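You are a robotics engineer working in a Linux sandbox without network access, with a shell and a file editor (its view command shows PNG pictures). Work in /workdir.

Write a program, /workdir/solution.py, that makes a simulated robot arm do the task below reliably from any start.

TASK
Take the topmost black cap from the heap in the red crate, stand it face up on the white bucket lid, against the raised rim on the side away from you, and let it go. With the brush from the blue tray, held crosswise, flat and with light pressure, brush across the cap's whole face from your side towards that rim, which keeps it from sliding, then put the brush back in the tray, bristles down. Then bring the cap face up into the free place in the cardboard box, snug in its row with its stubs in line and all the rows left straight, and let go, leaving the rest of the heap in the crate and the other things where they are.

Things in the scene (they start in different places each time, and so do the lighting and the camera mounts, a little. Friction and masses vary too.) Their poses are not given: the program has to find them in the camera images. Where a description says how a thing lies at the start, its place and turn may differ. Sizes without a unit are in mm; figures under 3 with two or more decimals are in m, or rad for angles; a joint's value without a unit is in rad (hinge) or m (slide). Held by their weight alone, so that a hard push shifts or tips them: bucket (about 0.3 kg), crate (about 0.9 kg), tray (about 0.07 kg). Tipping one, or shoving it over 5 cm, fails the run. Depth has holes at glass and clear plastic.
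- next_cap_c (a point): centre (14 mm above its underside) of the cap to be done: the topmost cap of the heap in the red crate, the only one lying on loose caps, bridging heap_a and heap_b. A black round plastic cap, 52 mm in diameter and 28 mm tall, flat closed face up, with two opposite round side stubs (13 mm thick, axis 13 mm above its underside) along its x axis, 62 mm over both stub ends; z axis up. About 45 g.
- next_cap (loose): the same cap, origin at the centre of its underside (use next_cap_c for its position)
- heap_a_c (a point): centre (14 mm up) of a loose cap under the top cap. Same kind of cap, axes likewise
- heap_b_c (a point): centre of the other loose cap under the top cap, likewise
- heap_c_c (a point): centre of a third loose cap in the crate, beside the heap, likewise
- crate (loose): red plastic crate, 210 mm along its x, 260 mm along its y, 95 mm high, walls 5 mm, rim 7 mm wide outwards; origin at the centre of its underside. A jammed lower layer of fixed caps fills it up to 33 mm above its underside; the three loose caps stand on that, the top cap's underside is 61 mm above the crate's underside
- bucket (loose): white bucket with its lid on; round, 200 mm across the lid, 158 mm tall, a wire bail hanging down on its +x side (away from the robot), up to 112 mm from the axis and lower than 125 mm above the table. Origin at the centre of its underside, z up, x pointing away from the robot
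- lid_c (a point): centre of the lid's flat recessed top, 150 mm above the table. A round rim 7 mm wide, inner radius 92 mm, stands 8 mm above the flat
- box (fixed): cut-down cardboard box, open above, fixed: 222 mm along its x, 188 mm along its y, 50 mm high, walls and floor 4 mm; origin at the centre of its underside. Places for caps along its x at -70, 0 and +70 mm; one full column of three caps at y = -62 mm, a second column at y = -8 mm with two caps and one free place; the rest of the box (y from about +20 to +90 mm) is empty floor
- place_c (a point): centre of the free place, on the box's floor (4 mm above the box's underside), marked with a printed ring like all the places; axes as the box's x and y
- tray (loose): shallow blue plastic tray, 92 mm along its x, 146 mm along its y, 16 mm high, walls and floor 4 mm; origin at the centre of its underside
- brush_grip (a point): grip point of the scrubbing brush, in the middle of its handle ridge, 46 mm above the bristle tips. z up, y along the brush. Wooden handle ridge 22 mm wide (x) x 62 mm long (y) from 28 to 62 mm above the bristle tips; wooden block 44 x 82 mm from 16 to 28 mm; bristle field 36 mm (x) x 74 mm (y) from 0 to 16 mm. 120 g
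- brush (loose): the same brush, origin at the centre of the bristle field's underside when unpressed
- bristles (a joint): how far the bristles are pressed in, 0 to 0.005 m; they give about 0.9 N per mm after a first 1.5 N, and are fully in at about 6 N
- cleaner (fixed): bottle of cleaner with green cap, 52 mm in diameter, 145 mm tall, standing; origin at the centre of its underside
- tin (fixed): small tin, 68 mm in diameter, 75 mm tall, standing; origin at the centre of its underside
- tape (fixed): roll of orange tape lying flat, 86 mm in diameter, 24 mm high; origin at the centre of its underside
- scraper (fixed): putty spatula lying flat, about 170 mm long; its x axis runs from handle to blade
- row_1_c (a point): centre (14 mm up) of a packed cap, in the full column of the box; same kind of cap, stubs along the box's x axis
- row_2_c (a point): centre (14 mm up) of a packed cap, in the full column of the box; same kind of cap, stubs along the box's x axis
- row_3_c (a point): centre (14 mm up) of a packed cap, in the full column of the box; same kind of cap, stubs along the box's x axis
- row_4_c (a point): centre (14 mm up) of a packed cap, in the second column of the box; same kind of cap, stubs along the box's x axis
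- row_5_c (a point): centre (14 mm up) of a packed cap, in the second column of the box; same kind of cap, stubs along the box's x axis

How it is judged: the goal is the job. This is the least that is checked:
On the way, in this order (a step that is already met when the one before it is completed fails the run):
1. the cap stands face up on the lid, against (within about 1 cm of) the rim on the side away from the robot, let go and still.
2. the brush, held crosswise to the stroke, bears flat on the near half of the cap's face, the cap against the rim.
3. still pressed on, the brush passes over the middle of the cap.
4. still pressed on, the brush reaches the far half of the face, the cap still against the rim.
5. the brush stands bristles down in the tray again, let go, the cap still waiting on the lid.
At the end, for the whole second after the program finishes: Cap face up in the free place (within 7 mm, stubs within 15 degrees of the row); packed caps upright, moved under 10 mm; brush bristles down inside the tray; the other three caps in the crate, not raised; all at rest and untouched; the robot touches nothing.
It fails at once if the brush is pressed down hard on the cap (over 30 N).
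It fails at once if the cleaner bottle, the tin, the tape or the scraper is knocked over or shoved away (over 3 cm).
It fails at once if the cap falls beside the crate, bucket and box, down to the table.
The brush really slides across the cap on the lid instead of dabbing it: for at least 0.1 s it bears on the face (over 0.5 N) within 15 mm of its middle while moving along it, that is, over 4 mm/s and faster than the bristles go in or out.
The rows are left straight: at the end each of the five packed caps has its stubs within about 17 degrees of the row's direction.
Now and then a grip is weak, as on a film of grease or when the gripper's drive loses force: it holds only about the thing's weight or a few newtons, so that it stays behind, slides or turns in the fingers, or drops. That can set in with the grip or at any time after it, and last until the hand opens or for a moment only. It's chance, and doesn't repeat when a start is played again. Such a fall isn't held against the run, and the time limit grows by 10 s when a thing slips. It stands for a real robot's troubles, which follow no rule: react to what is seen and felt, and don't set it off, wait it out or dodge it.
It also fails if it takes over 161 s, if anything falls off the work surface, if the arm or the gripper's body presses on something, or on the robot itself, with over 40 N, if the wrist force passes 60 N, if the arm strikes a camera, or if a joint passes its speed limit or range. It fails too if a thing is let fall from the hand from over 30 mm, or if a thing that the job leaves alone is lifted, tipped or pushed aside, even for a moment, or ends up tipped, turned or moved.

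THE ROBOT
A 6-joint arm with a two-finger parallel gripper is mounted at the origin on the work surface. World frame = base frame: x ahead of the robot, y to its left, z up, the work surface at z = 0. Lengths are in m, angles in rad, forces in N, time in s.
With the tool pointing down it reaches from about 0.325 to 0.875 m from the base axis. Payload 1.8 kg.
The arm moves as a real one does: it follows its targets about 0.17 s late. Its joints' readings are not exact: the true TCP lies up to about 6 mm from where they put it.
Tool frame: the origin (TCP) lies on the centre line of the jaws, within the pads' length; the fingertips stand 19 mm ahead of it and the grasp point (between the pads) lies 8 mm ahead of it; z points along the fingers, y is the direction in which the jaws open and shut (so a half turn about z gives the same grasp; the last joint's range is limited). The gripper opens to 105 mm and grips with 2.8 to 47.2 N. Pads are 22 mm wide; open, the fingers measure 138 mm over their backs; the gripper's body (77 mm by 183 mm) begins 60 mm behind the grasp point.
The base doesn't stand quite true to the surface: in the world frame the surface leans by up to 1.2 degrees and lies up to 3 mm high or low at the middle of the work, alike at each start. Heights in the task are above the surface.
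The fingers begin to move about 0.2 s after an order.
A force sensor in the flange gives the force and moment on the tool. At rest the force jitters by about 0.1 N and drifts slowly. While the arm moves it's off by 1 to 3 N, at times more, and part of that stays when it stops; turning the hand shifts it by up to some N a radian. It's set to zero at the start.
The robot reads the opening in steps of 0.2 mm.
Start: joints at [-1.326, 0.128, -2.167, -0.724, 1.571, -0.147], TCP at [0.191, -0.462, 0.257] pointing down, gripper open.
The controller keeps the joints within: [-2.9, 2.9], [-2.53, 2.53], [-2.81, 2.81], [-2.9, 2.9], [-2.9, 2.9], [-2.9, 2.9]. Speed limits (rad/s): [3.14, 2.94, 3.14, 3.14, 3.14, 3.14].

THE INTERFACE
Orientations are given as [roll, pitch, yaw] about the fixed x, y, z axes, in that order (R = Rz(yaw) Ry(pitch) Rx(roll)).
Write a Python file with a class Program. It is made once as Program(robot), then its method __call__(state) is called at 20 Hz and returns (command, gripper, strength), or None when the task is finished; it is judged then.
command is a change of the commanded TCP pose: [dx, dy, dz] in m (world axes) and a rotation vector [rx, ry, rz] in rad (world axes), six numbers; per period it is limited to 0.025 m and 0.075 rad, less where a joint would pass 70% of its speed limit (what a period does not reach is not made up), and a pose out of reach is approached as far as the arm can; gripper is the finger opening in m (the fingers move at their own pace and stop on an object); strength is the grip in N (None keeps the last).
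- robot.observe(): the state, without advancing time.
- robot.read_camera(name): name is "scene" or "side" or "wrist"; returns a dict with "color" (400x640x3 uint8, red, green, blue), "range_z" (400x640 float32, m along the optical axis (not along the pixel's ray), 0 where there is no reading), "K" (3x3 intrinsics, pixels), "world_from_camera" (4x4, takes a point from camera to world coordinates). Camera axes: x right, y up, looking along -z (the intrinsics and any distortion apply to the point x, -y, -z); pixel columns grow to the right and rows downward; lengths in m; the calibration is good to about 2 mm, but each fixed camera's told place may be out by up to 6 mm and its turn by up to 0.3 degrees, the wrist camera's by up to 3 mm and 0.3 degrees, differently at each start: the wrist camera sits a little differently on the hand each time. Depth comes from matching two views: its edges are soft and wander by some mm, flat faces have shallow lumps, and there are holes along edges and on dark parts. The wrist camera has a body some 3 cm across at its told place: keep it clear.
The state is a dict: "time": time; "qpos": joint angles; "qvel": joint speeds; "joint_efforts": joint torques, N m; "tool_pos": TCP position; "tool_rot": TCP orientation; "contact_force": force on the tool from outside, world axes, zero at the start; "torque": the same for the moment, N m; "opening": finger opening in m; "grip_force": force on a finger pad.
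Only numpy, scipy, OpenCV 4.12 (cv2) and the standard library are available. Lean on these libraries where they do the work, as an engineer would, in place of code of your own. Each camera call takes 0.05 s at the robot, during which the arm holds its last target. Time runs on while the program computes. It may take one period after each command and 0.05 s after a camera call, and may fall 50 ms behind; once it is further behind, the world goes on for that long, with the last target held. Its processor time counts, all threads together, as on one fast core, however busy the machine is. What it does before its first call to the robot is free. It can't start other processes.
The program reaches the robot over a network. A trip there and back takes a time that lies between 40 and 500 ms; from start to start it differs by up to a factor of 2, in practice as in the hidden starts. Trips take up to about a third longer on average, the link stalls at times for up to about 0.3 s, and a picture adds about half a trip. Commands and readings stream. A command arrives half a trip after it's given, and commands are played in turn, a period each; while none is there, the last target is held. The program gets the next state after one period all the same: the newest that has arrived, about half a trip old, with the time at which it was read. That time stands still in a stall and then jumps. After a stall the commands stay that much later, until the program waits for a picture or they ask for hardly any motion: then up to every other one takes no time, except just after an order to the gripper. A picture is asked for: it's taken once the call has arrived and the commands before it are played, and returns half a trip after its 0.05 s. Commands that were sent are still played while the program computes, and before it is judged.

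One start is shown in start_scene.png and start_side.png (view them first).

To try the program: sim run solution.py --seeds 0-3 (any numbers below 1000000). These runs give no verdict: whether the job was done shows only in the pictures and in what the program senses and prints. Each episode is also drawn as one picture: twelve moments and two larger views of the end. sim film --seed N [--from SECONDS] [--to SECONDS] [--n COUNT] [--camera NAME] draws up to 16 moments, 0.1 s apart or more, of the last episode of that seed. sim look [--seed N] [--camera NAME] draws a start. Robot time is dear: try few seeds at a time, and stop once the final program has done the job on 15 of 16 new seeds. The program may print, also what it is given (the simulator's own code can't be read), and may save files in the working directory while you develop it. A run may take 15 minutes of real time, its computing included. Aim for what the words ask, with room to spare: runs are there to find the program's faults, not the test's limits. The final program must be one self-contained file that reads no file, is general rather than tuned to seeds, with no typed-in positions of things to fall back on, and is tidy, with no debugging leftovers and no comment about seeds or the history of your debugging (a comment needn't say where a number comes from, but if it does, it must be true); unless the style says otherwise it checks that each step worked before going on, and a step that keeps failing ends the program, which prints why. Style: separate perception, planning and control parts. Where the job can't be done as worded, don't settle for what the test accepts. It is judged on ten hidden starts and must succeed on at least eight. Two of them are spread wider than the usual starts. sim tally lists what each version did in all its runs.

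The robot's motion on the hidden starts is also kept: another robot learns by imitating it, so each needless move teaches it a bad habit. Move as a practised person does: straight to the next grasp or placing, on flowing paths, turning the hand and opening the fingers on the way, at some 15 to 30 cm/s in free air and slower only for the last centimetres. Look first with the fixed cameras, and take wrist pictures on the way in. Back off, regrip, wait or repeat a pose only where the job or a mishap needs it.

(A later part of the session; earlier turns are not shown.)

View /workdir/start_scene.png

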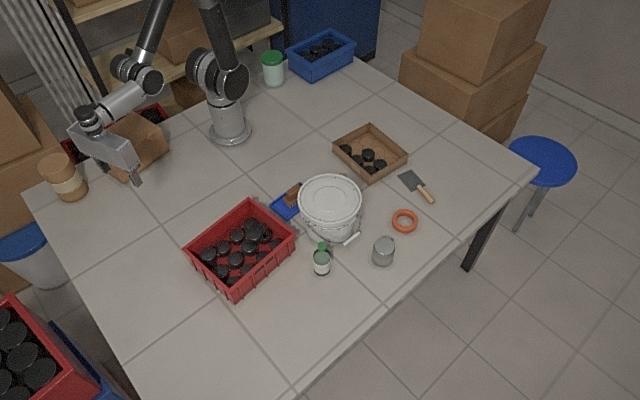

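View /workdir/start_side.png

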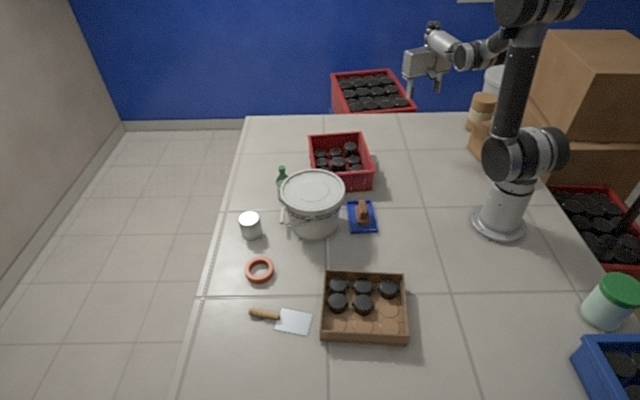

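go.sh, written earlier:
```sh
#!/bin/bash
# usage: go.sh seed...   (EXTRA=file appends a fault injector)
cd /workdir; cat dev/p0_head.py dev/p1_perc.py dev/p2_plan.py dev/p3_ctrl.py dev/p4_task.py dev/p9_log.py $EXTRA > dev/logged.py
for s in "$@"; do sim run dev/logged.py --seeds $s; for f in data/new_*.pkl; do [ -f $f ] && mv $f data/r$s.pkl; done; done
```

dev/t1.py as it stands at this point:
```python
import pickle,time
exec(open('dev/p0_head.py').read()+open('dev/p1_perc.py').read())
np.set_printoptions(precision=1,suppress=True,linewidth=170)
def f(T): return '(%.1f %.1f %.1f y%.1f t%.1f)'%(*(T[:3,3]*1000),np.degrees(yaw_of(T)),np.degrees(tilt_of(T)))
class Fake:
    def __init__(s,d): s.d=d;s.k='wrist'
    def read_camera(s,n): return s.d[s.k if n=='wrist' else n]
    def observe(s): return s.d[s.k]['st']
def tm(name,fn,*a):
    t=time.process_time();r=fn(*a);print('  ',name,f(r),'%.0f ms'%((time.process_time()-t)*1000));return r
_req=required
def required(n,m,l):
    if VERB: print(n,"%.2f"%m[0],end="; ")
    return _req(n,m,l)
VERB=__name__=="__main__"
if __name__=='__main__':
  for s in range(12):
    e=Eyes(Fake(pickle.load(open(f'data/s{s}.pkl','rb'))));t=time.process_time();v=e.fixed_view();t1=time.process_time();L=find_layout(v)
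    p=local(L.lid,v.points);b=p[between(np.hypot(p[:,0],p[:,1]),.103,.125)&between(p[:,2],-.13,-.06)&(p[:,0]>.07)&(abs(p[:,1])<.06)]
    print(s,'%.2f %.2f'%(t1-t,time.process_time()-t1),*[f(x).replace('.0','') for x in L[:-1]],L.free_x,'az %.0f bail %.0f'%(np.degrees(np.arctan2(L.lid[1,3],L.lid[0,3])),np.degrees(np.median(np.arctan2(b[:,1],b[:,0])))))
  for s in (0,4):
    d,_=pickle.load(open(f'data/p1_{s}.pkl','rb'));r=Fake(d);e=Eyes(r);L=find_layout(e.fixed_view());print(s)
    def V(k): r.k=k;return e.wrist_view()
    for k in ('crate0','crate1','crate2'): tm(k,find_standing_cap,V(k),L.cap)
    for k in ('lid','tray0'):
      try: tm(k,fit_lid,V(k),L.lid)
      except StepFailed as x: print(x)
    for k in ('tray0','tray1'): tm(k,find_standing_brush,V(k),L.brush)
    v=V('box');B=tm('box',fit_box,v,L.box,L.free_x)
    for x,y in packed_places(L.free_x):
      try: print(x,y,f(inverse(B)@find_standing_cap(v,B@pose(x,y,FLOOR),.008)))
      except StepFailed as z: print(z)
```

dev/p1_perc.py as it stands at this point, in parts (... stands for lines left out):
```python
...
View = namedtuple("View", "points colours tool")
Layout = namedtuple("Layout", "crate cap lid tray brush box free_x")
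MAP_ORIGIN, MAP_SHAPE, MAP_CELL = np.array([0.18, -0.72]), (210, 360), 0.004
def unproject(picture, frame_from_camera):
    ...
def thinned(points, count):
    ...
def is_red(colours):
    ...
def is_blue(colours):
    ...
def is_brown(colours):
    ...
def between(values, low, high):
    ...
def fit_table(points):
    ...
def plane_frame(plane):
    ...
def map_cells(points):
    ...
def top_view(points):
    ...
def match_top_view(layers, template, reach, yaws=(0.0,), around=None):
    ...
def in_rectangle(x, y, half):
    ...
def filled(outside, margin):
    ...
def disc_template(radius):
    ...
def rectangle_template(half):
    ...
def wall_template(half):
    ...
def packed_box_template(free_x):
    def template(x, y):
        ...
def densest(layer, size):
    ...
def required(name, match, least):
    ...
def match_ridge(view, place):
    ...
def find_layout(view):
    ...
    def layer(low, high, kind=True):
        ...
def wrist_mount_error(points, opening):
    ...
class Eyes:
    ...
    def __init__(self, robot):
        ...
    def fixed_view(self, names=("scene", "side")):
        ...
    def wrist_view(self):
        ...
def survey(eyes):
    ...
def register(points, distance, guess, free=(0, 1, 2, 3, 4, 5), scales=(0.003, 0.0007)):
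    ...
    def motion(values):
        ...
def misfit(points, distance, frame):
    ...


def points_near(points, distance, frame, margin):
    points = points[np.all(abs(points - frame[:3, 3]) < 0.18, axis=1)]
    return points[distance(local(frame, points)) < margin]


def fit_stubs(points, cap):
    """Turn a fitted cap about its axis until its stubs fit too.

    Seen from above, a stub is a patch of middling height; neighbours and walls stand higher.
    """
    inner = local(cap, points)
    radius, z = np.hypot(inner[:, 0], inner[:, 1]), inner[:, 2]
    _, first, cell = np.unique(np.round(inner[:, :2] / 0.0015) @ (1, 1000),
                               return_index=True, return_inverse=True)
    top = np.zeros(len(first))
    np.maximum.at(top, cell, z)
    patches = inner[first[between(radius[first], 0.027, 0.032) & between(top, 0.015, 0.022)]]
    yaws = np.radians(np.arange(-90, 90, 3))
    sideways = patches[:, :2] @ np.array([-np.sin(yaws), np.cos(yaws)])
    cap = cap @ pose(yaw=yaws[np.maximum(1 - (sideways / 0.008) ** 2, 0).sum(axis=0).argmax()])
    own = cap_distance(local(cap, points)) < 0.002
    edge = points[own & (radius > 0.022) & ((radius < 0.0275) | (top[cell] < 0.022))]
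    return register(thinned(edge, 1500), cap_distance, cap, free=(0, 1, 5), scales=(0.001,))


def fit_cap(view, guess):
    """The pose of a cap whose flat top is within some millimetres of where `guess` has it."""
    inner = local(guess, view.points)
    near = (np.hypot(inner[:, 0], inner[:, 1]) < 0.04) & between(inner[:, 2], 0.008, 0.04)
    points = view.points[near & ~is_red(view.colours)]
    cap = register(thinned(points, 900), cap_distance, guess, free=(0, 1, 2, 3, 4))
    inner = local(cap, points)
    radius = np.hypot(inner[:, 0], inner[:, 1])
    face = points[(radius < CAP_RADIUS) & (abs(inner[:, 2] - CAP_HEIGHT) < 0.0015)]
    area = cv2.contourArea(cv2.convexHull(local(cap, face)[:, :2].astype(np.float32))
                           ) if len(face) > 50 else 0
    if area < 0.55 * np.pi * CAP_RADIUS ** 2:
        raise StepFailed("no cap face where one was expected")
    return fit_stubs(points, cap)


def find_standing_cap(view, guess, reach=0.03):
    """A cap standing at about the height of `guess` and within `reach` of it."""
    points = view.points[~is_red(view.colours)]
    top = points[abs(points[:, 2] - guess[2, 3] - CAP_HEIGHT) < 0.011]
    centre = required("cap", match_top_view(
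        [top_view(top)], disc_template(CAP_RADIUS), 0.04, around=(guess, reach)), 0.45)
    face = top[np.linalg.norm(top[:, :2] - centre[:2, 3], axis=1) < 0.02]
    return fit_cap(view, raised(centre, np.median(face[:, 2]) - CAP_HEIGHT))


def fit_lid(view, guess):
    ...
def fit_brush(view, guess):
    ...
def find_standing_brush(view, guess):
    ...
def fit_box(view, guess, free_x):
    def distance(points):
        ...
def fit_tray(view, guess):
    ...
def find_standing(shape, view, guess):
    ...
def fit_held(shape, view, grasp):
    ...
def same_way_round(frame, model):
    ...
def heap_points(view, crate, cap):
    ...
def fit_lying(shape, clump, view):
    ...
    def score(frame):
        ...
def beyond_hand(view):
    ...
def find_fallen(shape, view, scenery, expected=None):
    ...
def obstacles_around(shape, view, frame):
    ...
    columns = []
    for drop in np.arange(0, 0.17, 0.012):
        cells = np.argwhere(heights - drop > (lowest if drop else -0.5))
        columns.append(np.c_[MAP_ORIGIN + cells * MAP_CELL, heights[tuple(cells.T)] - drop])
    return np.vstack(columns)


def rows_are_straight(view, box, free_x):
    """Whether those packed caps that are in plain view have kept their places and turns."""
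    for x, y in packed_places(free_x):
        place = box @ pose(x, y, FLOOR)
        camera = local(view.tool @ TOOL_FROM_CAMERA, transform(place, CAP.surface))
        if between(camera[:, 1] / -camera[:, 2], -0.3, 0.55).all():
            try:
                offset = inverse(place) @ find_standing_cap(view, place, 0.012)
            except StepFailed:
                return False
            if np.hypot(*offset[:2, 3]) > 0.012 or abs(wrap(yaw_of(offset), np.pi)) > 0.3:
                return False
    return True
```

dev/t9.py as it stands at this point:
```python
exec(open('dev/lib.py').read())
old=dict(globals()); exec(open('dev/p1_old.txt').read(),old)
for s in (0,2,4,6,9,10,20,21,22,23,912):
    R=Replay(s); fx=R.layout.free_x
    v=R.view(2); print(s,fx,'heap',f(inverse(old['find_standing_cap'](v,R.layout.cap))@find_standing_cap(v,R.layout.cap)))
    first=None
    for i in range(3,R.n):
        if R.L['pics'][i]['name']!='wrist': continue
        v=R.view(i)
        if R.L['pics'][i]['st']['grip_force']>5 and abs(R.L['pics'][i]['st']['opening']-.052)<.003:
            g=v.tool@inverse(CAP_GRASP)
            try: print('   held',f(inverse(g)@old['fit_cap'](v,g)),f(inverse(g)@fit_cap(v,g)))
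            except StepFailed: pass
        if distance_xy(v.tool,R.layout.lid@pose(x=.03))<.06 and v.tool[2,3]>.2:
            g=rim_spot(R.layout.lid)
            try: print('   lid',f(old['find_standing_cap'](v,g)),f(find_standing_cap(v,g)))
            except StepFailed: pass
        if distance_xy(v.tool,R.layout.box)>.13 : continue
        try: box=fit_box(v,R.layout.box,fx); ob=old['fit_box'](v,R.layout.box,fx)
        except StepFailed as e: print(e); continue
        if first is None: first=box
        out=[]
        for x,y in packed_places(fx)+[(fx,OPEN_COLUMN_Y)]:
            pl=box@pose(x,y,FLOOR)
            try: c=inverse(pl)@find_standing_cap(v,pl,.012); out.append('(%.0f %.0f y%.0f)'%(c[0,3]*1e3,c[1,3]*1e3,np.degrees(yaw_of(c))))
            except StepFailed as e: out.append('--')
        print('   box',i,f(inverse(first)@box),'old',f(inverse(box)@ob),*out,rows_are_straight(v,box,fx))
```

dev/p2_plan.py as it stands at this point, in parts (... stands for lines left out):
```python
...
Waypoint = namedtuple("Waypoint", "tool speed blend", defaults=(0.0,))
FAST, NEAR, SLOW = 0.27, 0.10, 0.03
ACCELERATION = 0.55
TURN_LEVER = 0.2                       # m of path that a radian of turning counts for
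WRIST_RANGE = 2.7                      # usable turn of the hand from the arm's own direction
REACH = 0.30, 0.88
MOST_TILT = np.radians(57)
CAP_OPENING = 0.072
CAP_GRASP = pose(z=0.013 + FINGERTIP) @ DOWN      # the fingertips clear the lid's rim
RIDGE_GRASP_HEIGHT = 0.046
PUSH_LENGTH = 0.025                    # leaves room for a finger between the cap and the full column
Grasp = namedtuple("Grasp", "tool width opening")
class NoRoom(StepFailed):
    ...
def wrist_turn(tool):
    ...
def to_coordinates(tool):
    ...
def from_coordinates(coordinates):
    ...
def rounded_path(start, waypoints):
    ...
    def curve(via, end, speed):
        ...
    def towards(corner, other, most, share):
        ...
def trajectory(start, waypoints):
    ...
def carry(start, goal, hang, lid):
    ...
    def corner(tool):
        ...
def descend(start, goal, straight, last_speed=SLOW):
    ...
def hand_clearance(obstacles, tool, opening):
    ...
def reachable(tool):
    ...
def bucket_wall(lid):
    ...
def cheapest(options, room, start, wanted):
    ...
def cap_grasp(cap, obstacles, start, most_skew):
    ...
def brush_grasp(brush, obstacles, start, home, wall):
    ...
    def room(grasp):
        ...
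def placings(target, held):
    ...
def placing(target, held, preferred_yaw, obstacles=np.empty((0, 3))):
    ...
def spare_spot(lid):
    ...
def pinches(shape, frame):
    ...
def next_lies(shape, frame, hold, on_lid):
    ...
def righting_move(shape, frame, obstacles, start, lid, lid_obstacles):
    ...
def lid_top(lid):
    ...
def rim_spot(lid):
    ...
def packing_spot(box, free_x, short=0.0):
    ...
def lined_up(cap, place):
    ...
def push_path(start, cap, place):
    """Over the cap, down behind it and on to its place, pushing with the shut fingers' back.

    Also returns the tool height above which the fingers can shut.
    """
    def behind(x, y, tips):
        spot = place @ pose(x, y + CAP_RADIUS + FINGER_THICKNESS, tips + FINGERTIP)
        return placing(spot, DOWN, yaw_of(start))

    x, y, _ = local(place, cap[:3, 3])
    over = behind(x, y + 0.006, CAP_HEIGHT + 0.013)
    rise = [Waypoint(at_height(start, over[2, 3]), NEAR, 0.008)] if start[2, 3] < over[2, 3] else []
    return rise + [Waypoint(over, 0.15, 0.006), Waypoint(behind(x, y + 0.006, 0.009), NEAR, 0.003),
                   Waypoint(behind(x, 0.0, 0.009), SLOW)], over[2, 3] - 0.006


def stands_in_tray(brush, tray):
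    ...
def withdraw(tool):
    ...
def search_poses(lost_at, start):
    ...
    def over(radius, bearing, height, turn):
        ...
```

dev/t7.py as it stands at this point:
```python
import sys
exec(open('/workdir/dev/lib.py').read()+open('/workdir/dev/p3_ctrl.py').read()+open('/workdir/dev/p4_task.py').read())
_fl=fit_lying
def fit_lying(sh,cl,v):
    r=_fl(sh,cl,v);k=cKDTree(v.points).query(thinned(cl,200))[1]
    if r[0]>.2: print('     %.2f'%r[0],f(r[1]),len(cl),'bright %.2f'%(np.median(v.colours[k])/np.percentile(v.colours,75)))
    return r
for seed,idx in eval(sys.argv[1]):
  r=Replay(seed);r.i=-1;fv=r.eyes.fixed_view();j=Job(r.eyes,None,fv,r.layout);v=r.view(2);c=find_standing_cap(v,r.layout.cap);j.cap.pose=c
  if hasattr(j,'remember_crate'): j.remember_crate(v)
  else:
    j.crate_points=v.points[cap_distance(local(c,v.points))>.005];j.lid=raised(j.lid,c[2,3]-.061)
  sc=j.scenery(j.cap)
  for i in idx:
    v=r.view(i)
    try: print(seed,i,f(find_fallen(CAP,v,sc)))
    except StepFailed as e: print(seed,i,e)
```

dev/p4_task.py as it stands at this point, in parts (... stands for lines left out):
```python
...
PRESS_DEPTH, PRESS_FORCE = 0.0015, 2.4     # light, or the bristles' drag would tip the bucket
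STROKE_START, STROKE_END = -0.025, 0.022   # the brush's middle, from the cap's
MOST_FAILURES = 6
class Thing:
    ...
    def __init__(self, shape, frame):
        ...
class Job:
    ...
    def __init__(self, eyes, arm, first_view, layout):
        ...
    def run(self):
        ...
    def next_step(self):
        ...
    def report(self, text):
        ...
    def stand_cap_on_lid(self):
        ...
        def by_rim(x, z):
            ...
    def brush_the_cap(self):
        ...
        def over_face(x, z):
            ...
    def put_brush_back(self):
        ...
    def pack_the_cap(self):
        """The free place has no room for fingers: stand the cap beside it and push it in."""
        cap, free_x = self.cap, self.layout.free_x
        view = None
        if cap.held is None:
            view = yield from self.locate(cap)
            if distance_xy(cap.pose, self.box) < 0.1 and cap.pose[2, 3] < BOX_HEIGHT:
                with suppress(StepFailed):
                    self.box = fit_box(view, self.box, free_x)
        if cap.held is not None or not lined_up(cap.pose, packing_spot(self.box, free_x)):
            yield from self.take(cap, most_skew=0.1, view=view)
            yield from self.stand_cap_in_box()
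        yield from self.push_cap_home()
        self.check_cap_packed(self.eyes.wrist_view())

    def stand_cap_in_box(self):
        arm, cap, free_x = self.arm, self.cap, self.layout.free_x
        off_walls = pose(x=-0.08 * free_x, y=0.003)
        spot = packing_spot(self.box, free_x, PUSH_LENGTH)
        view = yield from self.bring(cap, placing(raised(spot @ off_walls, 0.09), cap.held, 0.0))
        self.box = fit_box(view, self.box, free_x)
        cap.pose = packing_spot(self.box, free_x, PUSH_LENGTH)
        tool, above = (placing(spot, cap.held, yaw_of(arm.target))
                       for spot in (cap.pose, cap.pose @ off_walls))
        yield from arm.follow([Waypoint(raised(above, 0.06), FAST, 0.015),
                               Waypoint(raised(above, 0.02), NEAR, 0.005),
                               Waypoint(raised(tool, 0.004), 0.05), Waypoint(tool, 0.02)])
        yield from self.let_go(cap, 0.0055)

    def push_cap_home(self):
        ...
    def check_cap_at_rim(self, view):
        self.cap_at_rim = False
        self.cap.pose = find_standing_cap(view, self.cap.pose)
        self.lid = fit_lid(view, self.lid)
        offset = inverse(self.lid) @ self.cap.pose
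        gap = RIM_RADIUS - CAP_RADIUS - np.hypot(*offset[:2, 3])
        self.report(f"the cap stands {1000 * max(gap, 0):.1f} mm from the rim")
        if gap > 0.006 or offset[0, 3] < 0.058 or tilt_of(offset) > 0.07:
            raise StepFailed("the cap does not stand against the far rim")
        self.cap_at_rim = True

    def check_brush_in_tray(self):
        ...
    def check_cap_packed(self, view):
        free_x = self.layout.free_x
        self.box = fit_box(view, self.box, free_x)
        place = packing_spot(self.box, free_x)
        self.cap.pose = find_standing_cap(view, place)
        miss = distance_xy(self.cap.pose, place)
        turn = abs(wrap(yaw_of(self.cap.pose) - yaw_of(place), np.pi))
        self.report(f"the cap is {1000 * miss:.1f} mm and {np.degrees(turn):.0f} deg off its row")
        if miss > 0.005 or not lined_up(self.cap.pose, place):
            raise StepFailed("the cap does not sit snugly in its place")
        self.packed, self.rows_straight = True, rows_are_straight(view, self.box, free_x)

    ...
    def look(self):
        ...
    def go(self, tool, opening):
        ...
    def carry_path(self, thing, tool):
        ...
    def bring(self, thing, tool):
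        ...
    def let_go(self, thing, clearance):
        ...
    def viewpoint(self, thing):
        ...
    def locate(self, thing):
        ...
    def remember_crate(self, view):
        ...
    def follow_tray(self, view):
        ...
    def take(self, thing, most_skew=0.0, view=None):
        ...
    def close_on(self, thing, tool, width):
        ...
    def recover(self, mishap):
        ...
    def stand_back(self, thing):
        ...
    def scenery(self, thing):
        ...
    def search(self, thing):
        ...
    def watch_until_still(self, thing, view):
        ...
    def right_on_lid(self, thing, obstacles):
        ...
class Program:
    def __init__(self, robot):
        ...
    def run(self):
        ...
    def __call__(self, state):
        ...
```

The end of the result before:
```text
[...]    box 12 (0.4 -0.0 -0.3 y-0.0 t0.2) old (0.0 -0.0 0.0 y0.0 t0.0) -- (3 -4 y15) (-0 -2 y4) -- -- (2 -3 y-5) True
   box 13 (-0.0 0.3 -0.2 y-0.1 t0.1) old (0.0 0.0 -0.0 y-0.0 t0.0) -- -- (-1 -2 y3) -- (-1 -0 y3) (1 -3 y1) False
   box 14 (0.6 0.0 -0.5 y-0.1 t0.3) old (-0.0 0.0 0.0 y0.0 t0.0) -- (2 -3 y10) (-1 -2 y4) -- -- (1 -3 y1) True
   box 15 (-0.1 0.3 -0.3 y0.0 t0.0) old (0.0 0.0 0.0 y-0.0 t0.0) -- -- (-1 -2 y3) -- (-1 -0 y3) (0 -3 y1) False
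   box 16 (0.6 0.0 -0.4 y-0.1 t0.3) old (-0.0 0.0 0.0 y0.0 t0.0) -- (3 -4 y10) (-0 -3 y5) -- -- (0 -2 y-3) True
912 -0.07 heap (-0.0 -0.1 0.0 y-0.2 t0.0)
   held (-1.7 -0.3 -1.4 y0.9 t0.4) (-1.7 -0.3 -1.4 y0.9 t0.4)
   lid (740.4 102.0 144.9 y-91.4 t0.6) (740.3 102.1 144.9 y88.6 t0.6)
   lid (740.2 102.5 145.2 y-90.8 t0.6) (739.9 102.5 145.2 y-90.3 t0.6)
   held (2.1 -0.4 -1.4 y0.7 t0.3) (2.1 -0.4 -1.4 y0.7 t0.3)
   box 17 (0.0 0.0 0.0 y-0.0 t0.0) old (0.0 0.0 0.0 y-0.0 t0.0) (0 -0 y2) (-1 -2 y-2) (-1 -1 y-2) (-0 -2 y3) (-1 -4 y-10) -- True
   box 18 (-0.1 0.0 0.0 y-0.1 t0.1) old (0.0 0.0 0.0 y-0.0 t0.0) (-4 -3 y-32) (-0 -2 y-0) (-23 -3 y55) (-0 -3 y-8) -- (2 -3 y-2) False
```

```bash
cd /workdir; python3 - <<'E'
s=open('dev/p1_perc.py').read()
a=s.index('def fit_stubs');b=s.index('def fit_cap(')
s=s[:a]+'''def stub_direction(inner):
    """The yaw of the stubs among points in a cap's frame, and the area of stub that is seen.

    Seen from above, a stub is a patch of middling height; neighbours and walls stand higher.
    """
    size = 0.0015
    inner = inner[between(np.hypot(inner[:, 0], inner[:, 1]), 0.025, 0.034)]
    inner = inner[np.argsort(-inner[:, 2])]
    x, y, z = inner[np.unique(np.round(inner[:, :2] / size) @ (1, 1000), return_index=True)[1]].T
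    patch = between(np.hypot(x, y), 0.027, 0.032) & between(z, 0.015, 0.022)
    yaws = np.radians(np.arange(-90, 90, 2))
    sideways = np.outer(np.cos(yaws), y[patch]) - np.outer(np.sin(yaws), x[patch])
    votes = np.maximum(1 - (sideways / 0.008) ** 2, 0).sum(axis=1)
    return yaws[votes.argmax()], votes.max() * size ** 2


def fit_stubs(points, cap):
    """Turn a fitted cap about its axis until its stubs fit too."""
    cap = cap @ pose(yaw=stub_direction(local(cap, points))[0])
    inner = local(cap, points)
    edge = points[(cap_distance(inner) < 0.002) & (np.hypot(inner[:, 0], inner[:, 1]) > 0.022)]
    return register(thinned(edge, 1500), cap_distance, cap, free=(0, 1, 5), scales=(0.001,))


'''+s[b:]
a=s.index('def rows_are_straight')
s=s[:a]+'''def rows_are_straight(view, box, free_x):
    """Whether no packed cap is seen to have left its place or to have turned."""
    for x, y in packed_places(free_x):
        inner = local(box @ pose(x, y, FLOOR), view.points)
        bare_floor = (np.hypot(inner[:, 0], inner[:, 1]) < 0.018) & (inner[:, 2] < 0.004)
        yaw, area = stub_direction(inner)
        if bare_floor.sum() > 20 or (area > 40e-6 and abs(yaw) > 0.3):
            return False
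    return True

'''
open('dev/p1_perc.py','w').write(s)
E
cat > dev/t9.py <<'E'
exec(open('dev/lib.py').read())
for s in (0,2,4,6,9,10,20,21,22,23,912):
    R=Replay(s); fx=R.layout.free_x
    for i in range(3,R.n):
        if R.L['pics'][i]['name']!='wrist' or R.L['pics'][i]['st']['opening']>.01: continue
        v=R.view(i)
        t=time.process_time();box=fit_box(v,R.layout.box,fx)
        out=[]
        for x,y in packed_places(fx)+[(fx,OPEN_COLUMN_Y)]:
            inner=local(box@pose(x,y,FLOOR),v.points);yaw,a=stub_direction(inner)
            out.append('(%4.0f %3.0f %d)'%(np.degrees(yaw),a*1e6,((np.hypot(inner[:, 0], inner[:, 1]) < 0.018) & (inner[:, 2] < 0.004)).sum()))
        pl=box@pose(fx,OPEN_COLUMN_Y-.0015,FLOOR)
        print(s,i,*out,f(inverse(pl)@find_standing_cap(v,pl)),rows_are_straight(v,box,fx),'%.2f'%(time.process_time()-t))
E
python3 dev/t9.py
```

```text
0 9 (   2  80 0) (   0  79 0) (   2  52 0) (  -2  76 0) (   0  48 0) (  -2  68 0) (1.3 -0.1 -0.9 y1.9 t0.3) True 1.40
2 11 (  -2  53 0) (   2  71 0) (   2  88 0) (   4  37 0) (   2  83 0) (  -4  82 0) (0.0 -0.3 -0.6 y-1.8 t0.9) True 1.78
4 10 (   0  94 0) (  -2  69 0) (   0  46 0) (  -2  82 0) (  -4  54 0) (   0  73 0) (1.2 0.4 -0.8 y0.9 t0.4) True 1.53
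6 10 (   0  77 0) (   0  81 0) (   0  57 0) (  -2  85 0) (  -4  51 0) (   0  79 0) (-0.3 -1.3 -0.8 y2.5 t0.5) True 1.29
9 10 (   2  47 0) (  -2  92 0) (  -2  79 0) (  -4  30 0) (   0  75 0) (  -4  61 0) (1.6 0.2 -0.7 y-2.9 t0.5) True 1.41
10 9 (  -2  53 0) (  -2  84 0) (   0  93 0) (   2  45 0) (  -2  85 0) (  -4  75 0) (1.4 -0.5 -0.6 y-0.3 t0.3) True 1.47
20 10 (   0  38 0) (   0  74 0) (   2  83 0) (   4  38 0) (   2  72 0) (   0  97 0) (0.2 0.6 -0.6 y1.9 t0.2) True 1.13
21 10 ( -90   0 0) (   0  44 0) (   2  79 0) ( -90   0 0) (   4  48 0) (  -4  49 0) (1.1 -0.3 -1.0 y-3.8 t0.7) True 1.04
22 10 (   0  85 0) (   2  91 0) (  -2  56 0) (   4  73 0) (  -2  48 0) (   2  83 0) (0.1 -0.6 -0.9 y4.7 t0.3) True 1.32
23 10 ( -90   0 0) (   2  46 0) (   2  62 0) ( -90   0 0) (   4  42 0) (  -2  72 0) (1.0 -0.6 -0.9 y-2.2 t0.7) True 1.26
23 12 ( -90   0 0) (   2  46 0) (   2  81 0) ( -90   0 0) (   4  42 0) (  -2  74 0) (1.1 -0.8 -1.0 y-0.8 t0.8) True 1.12
23 14 ( -90   0 0) (   2  48 0) (   0  96 0) ( -90   0 0) (   4  46 0) (   0  77 0) (1.0 -0.8 -0.9 y-0.9 t1.2) True 1.50
23 16 ( -90   0 0) (   2  48 0) (   0  88 0) ( -90   0 0) (   4  53 0) (  -2  59 0) (0.5 -0.3 -1.0 y-2.6 t0.9) True 1.14
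912 18 (   2  76 0) (   0  81 0) (   0  55 0) (  -2  76 0) (  -2  52 0) (  -4  50 0) (2.2 -1.1 -0.8 y-2.4 t0.4) True 1.36
```

```bash
cd /workdir; python3 - <<'E'
def sub(fn,a,b):
    s=open(fn).read(); assert s.count(a)==1,(fn,a); open(fn,'w').write(s.replace(a,b))
sub('dev/p1_perc.py','''    return fit_cap(view, raised(centre, np.median(face[:, 2]) - CAP_HEIGHT))
''','''    cap = fit_cap(view, raised(centre, np.median(face[:, 2]) - CAP_HEIGHT))
    if distance_xy(cap, centre) > 0.012:
        raise StepFailed("only a neighbour of the cap is to be seen")
    return cap
''')
sub('dev/p1_perc.py','''    for x, y in packed_places(free_x):
        inner = local(box @ pose(x, y, FLOOR), view.points)
''','''    points = local(box, view.points)
    points = points[in_rectangle(points[:, 0], points[:, 1], BOX_HALF)]
    for x, y in packed_places(free_x):
        inner = points - (x, y, FLOOR)
''')
sub('dev/p2_plan.py','''    over = behind(x, y + 0.006, CAP_HEIGHT + 0.013)
    rise = [Waypoint(at_height(start, over[2, 3]), NEAR, 0.008)] if start[2, 3] < over[2, 3] else []
    return rise + [Waypoint(over, 0.15, 0.006), Waypoint(behind(x, y + 0.006, 0.009), NEAR, 0.003),
                   Waypoint(behind(x, 0.0, 0.009), SLOW)], over[2, 3] - 0.006
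''','''    to_wall = BOX_HALF[1] - FLOOR - (OPEN_COLUMN_Y + y + CAP_RADIUS)
    y += min(to_wall / 2 - FINGER_THICKNESS + 0.0005, 0.012)
    over = behind(x, y, CAP_HEIGHT + 0.013)
    first = at_height(start, over[2, 3]) if start[2, 3] < over[2, 3] else raised(over, 0.04)
    return [Waypoint(first, NEAR, 0.008), Waypoint(over, 0.15, 0.006),
            Waypoint(behind(x, y, 0.009), NEAR, 0.003),
            Waypoint(behind(x, 0.0, 0.009), SLOW)], over[2, 3] - 0.006
''')
sub('dev/p4_task.py','''                    self.box = fit_box(view, self.box, free_x)
        if cap.held''','''                    self.check_cap_packed(view)
                    return
        if cap.held''')
sub('dev/p4_task.py','''        self.cap.pose = find_standing_cap(view, place)
''','''        self.cap.pose = find_standing_cap(view, self.cap.pose)
''')
E
OMP_NUM_THREADS=1 OPENBLAS_NUM_THREADS=1 python3 dev/t9.py | cut -c1-8,80-; cat dev/inj_drop.py dev/i1.py; dev/go.sh 21 23
```

```text
0 9 (   0) (1.3 -0.1 -0.9 y1.9 t0.3) True 0.41
2 11 (   0) (0.0 -0.3 -0.6 y-1.8 t0.9) True 0.36
4 10 (   0) (1.2 0.4 -0.8 y0.9 t0.4) True 0.41
6 10 (   0) (-0.3 -1.3 -0.8 y2.5 t0.5) True 0.42
9 10 (   0) (1.6 0.2 -0.7 y-2.9 t0.5) True 0.26
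10 9 (   0) (1.4 -0.5 -0.6 y-0.3 t0.3) True 0.43
20 10 ( 7 0) (0.2 0.6 -0.6 y1.9 t0.2) True 0.45
21 10 ( 9 0) (1.1 -0.3 -1.0 y-3.8 t0.7) True 0.34
22 10 ( 3 0) (0.1 -0.6 -0.9 y4.7 t0.3) True 0.38
23 10 ( 2 0) (1.0 -0.6 -0.9 y-2.2 t0.7) True 0.36
23 12 ( 4 0) (1.1 -0.8 -1.0 y-0.8 t0.8) True 0.29
23 14 ( 7 0) (1.0 -0.8 -0.9 y-0.9 t1.2) True 0.22
23 16 ( 9 0) (0.5 -0.3 -1.0 y-2.6 t0.9) True 0.23
912 18 (50 0) (2.2 -1.1 -0.8 y-2.4 t0.4) True 0.26

# dev: open the hand for a moment when a condition first holds, to imitate a drop
_S={'k':0,'phase':0}
_step=Arm.step
def _istep(self,target):
    if _S['phase']==0 and _S['k']<len(INJ) and self.held_width and INJ[_S['k']](self,target,_J[0]):
        _S['phase']=1;_S['n']=0; self.opening=self.held_width+.004; note('INJECT',target)
    elif _S['phase']==1:
        _S['n']+=1
        if _S['n']>5: _S['phase']=2; self.opening=0.
    elif _S['phase']==2 and self.held_width is None: _S['phase']=0;_S['k']+=1
    yield from _step(self,target)
Arm.step=_istep
_J=[None];_init=Job.__init__
def _ji(s,*a): _init(s,*a);_J[0]=s
Job.__init__=_ji

# dev: open the hand for a moment when a condition first holds, to imitate a drop
_S={'k':0,'phase':0}
_step=Arm.step
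def _istep(self,target):
    if _S['phase']==0 and _S['k']<len(INJ) and self.held_width and INJ[_S['k']](self,target,_J[0]):
        _S['phase']=1;_S['n']=0; self.opening=self.held_width+.004; note('INJECT',target)
    elif _S['phase']==1:
        _S['n']+=1
        if _S['n']>5: _S['phase']=2; self.opening=0.
    elif _S['phase']==2 and self.held_width is None: _S['phase']=0;_S['k']+=1
    yield from _step(self,target)
Arm.step=_istep
_J=[None];_init=Job.__init__
def _ji(s,*a): _init(s,*a);_J[0]=s
Job.__init__=_ji
INJ=[lambda a,t,j: j.cap.held is not None and t[2,3]>.19]
def _srch(self,thing):
    for h,y in ((.27,-1.8),(.2,-1.),(.17,-.3)):
        yield from self.go(pose(*thing.fell_at[:2,3]*.5+self.layout.crate[:2,3]*.5,h,y)@DOWN,.1); self.eyes.wrist_view()
    raise KeyError
Job.search=_srch
seed 21: ran (45.58 s, 1.39 s of it while the program computed)
  peaks (forces smoothed over 0.04 s; joint_speed as a share of its limit): {'wrist_N': 4.91, 'joint_speed': 0.37}
  printed:
    3.7 located cap (549.0 -225.8 54.2 y-71.3 t0.5)
    3.7 grasp (549.2 -225.9 86.2 y-71.3 t0.5) 0.0720 0.0154
    8.9 held (-0.2 -0.2 -33.5 y0.3 t0.3)
    13.4 located brush (453.0 -20.5 -1.8 y7.8 t0.5)
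    13.4 grasp (453.4 -20.7 52.2 y-82.2 t0.5) 0.0460 0.0234
    18.7 held (-0.0 -1.0 -54.5 y89.8 t0.3)
     18.7 s: the cap stands 1.3 mm from the rim.
     23.2 s: brushed with 2.4 N near, 2.8 N midway, 3.0 N far.
    25.4 held (-0.1 -1.4 -54.5 y89.9 t0.3)
     29.9 s: the brush stands in the tray.
    29.9 located cap (713.2 107.0 141.6 y-90.7 t0.9)
    29.9 grasp (713.6 106.8 173.6 y-90.7 t0.9) 0.0720 0.0041
    36.8 held (1.8 -0.1 -33.4 y0.2 t0.4)
     43.0 s: the cap is 1.2 mm and 4 deg off its row.
    Done: the cap is brushed and packed, and the brush is back in its tray.
seed 21 drawn, picture: /workdir/pics/film_35_21.png
1 run
seed 23: ran (46.48 s, 1.01 s of it while the program computed)
  peaks (forces smoothed over 0.04 s; joint_speed as a share of its limit): {'wrist_N': 9.78, 'joint_speed': 0.41}
  printed:
    3.4 located cap (481.7 -228.2 57.8 y55.4 t0.5)
    3.4 grasp (481.8 -228.4 89.8 y-124.6 t0.5) 0.0720 0.0131
    9.5 held (1.5 0.0 -34.2 y178.4 t0.2)
    14.2 located brush (504.6 31.7 1.5 y-5.7 t0.7)
    14.2 grasp (505.2 31.7 55.5 y-5.7 t0.7) 0.0860 0.0209
    19.5 held (1.8 2.1 -54.7 y-0.1 t0.1)
     19.5 s: the cap stands 1.8 mm from the rim.
     24.1 s: brushed with 2.3 N near, 2.7 N midway, 2.8 N far.
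    26.2 held (0.8 2.1 -54.3 y-0.1 t0.9)
     31.0 s: the brush stands in the tray.
    31.0 located cap (764.6 26.9 145.6 y-90.2 t0.7)
    31.0 grasp (764.9 26.6 177.6 y-90.2 t0.7) 0.0720 0.0041
    37.8 held (1.9 0.1 -33.4 y-0.0 t0.2)
     43.9 s: the cap is 1.0 mm and 1 deg off its row.
    Done: the cap is brushed and packed, and the brush is back in its tray.
seed 23 drawn, picture: /workdir/pics/film_36_23.png
1 run
```

```bash
cd /workdir; cat dev/inj_drop.py > dev/i2.py; cat >> dev/i2.py <<'E'
INJ=[lambda a,t,j: j.cap.held is not None and distance_xy(t,j.lid)<.07,
     lambda a,t,j: j.brush.held is not None and not j.brushed and t[2,3]>.2]
E
EXTRA=dev/i2.py dev/go.sh 30
```

```text
seed 30: ran (62.39 s, 2.92 s of it while the program computed)
  peaks (forces smoothed over 0.04 s; joint_speed as a share of its limit): {'wrist_N': 9.63, 'joint_speed': 0.43}
  printed:
    3.2 located cap (488.7 -286.4 56.7 y28.0 t0.4)
    3.2 grasp (488.8 -286.6 88.7 y-152.0 t0.4) 0.0720 0.0119
    9.2 INJECT (590.8 40.2 220.2 y-100.7 t0.1)
      9.8 s: 'stand cap on lid' was interrupted: the cap is not to be seen in the hand.
    10.7 parted (579.3 11.7 188.9 y74.7 t0.2) (488.7 -286.4 56.7 y28.0 t0.4)
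     11.9 s: found the fallen cap.
    13.8 located cap (609.9 54.6 146.4 y-98.0 t0.3)
    13.8 grasp (610.0 54.8 178.4 y-98.0 t0.3) 0.0720 0.0034
    17.3 held (-1.5 0.1 -34.1 y-1.3 t0.4)
    21.6 located brush (434.1 -82.5 1.6 y-1.4 t0.3)
    21.6 grasp (433.9 -82.7 55.6 y-91.4 t0.3) 0.0460 0.0229
    25.5 INJECT (436.9 -78.2 202.0 y-91.4 t0.3)
     26.7 s: 'brush the cap' was interrupted: the hand lost what it held.
    27.5 parted (468.1 -43.0 190.1 y-2.0 t0.9) (434.1 -82.5 1.6 y-1.4 t0.3)
     28.9 s: found the fallen brush.
    31.1 located brush (443.9 -72.2 1.5 y-2.6 t0.3)
    31.1 grasp (443.7 -72.4 55.5 y-92.6 t0.3) 0.0460 0.0236
    36.5 held (-0.9 1.9 -55.1 y88.9 t0.1)
     36.5 s: the cap stands 1.2 mm from the rim.
     41.1 s: brushed with 1.7 N near, 2.1 N midway, 2.4 N far.
    43.2 held (-1.0 -0.5 -55.0 y89.9 t0.6)
     47.7 s: the brush stands in the tray.
    47.7 located cap (642.3 107.2 146.0 y90.0 t0.3)
    47.7 grasp (642.3 107.0 178.0 y-90.0 t0.3) 0.0720 0.0037
    53.8 held (1.6 0.2 -33.7 y179.6 t0.2)
     59.8 s: the cap is 2.2 mm and 4 deg off its row.
    Done: the cap is brushed and packed, and the brush is back in its tray.
seed 30 drawn, picture: /workdir/pics/film_37_30.png
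1 run
```

View /workdir/pics/film_37_30.png

```bash
cd /workdir; cat > dev/build.sh <<'E'
cd /workdir; cat dev/p0_head.py dev/p1_perc.py dev/p2_plan.py dev/p3_ctrl.py dev/p4_task.py | grep -v '^ *note(' > solution.py
E
bash dev/build.sh; awk 'length>100{print FILENAME":"FNR": "length}' solution.py; python3 -m pyflakes solution.py; python3 - <<'E'
import re,ast,collections
s=open('/workdir/solution.py').read();t=ast.parse(s)
names=set()
for n in ast.walk(t):
    if isinstance(n,(ast.FunctionDef,ast.ClassDef)): names.add(n.name)
    if isinstance(n,ast.Name) and isinstance(n.ctx,ast.Store): names.add(n.id)
    if isinstance(n,ast.Attribute) and isinstance(n.ctx,ast.Store): names.add(n.attr)
print([n for n in names if len(re.findall(r'\b'+n+r'\b',s))<2])
E
tail -c 200 solution.py | cat -A | tail -4; grep -n -B3 -A2 '^# -----' solution.py | head -50
```

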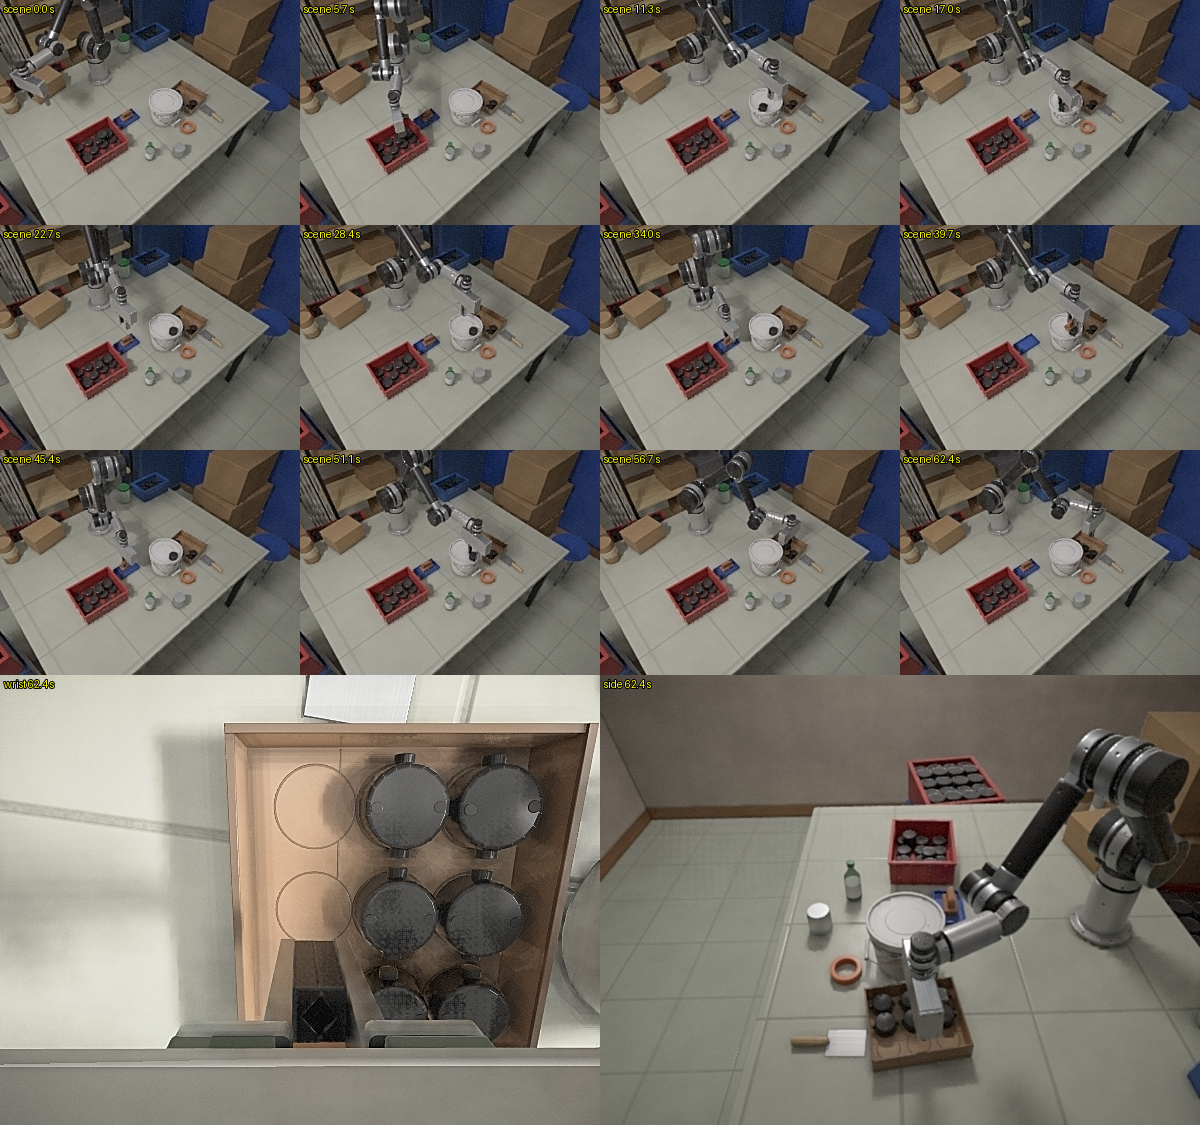

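```text
solution.py:727: 101
['Program', 'BUCKET_HEIGHT', 'CRATE_HEIGHT', '__call__']
    def __call__(self, state):$
        if self.arm:$
            self.arm.update(state)$
        return next(self.commands, None)$
36-    """A step did not work; it may be tried again."""
37-
38-
39:# ---------------------------------------------------------------------------- geometry
40-
41-def pose(x=0.0, y=0.0, z=0.0, yaw=0.0, pitch=0.0, roll=0.0):
--
190-               Pinch(0.048, (0, 1, 0), RIDGE_LENGTH, 0.003)], np.radians(8))
191-
192-
193:# -------------------------------------------------------------------------- perception
194-
195-View = namedtuple("View", "points colours tool")
--
711-            return False
712-    return True
713-
714:# ---------------------------------------------------------------------------- planning
715-
716-Waypoint = namedtuple("Waypoint", "tool speed blend", defaults=(0.0,))
--
1045-    yield from sorted(sweep, key=lambda tool: distance_xy(tool, lost_at))
1046-
1047-
1048:# ----------------------------------------------------------------------------- control
1049-
1050-GRIP_FORCE = 20.0
--
1195-        return felt()
1196-
1197-
1198:# -------------------------------------------------------------------------------- task
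1199-
1200-PRESS_DEPTH, PRESS_FORCE = 0.0015, 2.4     # light, or the bristles' drag would tip the bucket
```

```bash
cd /workdir; sed -i 's/^CRATE_HALF, CRATE_HEIGHT = .*/CRATE_HALF = np.array([0.105, 0.130])/; s/^LID_LEVEL, BUCKET_HEIGHT, BUCKET_RADIUS, RIM_RADIUS = .*/LID_LEVEL, BUCKET_RADIUS, RIM_RADIUS = 0.150, 0.100, 0.092/' dev/p0_head.py; echo >> dev/p1_perc.py
sed -i 's/^PUSH_LENGTH = 0.025 .*/PUSH_LENGTH = 0.025                    # leaves room for a finger between the columns/' dev/p2_plan.py
cat dev/inj_drop.py > dev/i3.py; cat >> dev/i3.py <<'E'
INJ=[lambda a,t,j: j.brush.held is not None and j.brushed and distance_xy(t,j.lid)>.085 and t[0,3]<j.lid[0,3]]
E
EXTRA=dev/i3.py dev/go.sh 31
```

```text
seed 31: ran (57.86 s, 2.0 s of it while the program computed)
  peaks (forces smoothed over 0.04 s; joint_speed as a share of its limit): {'wrist_N': 9.89, 'joint_speed': 0.34}
  printed:
    3.0 located cap (441.8 -268.2 53.5 y-52.6 t0.9)
    3.0 grasp (442.2 -268.5 85.5 y-52.6 t0.9) 0.0720 0.0135
    8.1 held (-1.9 -0.2 -34.1 y1.3 t0.2)
    12.0 located brush (530.7 84.3 -2.6 y5.2 t0.6)
    12.0 grasp (531.1 83.9 51.4 y-84.8 t0.6) 0.0460 0.0228
    17.1 held (1.7 0.9 -54.7 y90.2 t0.5)
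     17.1 s: the cap stands 1.2 mm from the rim.
     21.3 s: brushed with 2.7 N near, 3.1 N midway, 2.4 N far.
    22.2 INJECT (634.4 25.7 239.6 y-87.3 t0.3)
     23.3 s: 'put brush back' was interrupted: the hand lost what it held.
    24.1 parted (571.4 61.9 180.0 y4.3 t0.6) (665.8 -54.5 142.9 y0.0 t0.5)
     25.4 s: found the fallen brush.
    28.2 located brush (543.9 177.2 -6.9 y-99.4 t0.3)
    28.2 grasp (544.2 177.2 47.1 y-9.4 t0.3) 0.0460 0.0181
    33.8 held (2.1 -1.0 -54.3 y-90.3 t0.1)
     38.0 s: the brush stands in the tray.
    38.0 located cap (752.2 -55.1 141.7 y-89.7 t0.7)
    38.0 grasp (752.4 -55.4 173.6 y-91.6 t0.7) 0.0720 0.0041
     41.6 s: 'pack the cap' was interrupted: the grip went weak.
    42.4 parted (748.3 -54.7 154.0 y-89.7 t1.2) (752.2 -55.1 141.7 y-89.7 t0.7)
    43.0 located cap (746.6 -54.5 141.7 y-90.6 t0.9)
    43.0 grasp (747.0 -54.8 173.7 y-90.6 t0.9) 0.0720 0.0036
     45.8 s: 'pack the cap' was interrupted: the grip went weak.
    49.6 held (-0.2 -0.2 -35.4 y0.8 t0.5)
     55.4 s: the cap is 1.2 mm and 2 deg off its row.
    Done: the cap is brushed and packed, and the brush is back in its tray.
seed 31 drawn, picture: /workdir/pics/film_38_31.png
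1 run
```

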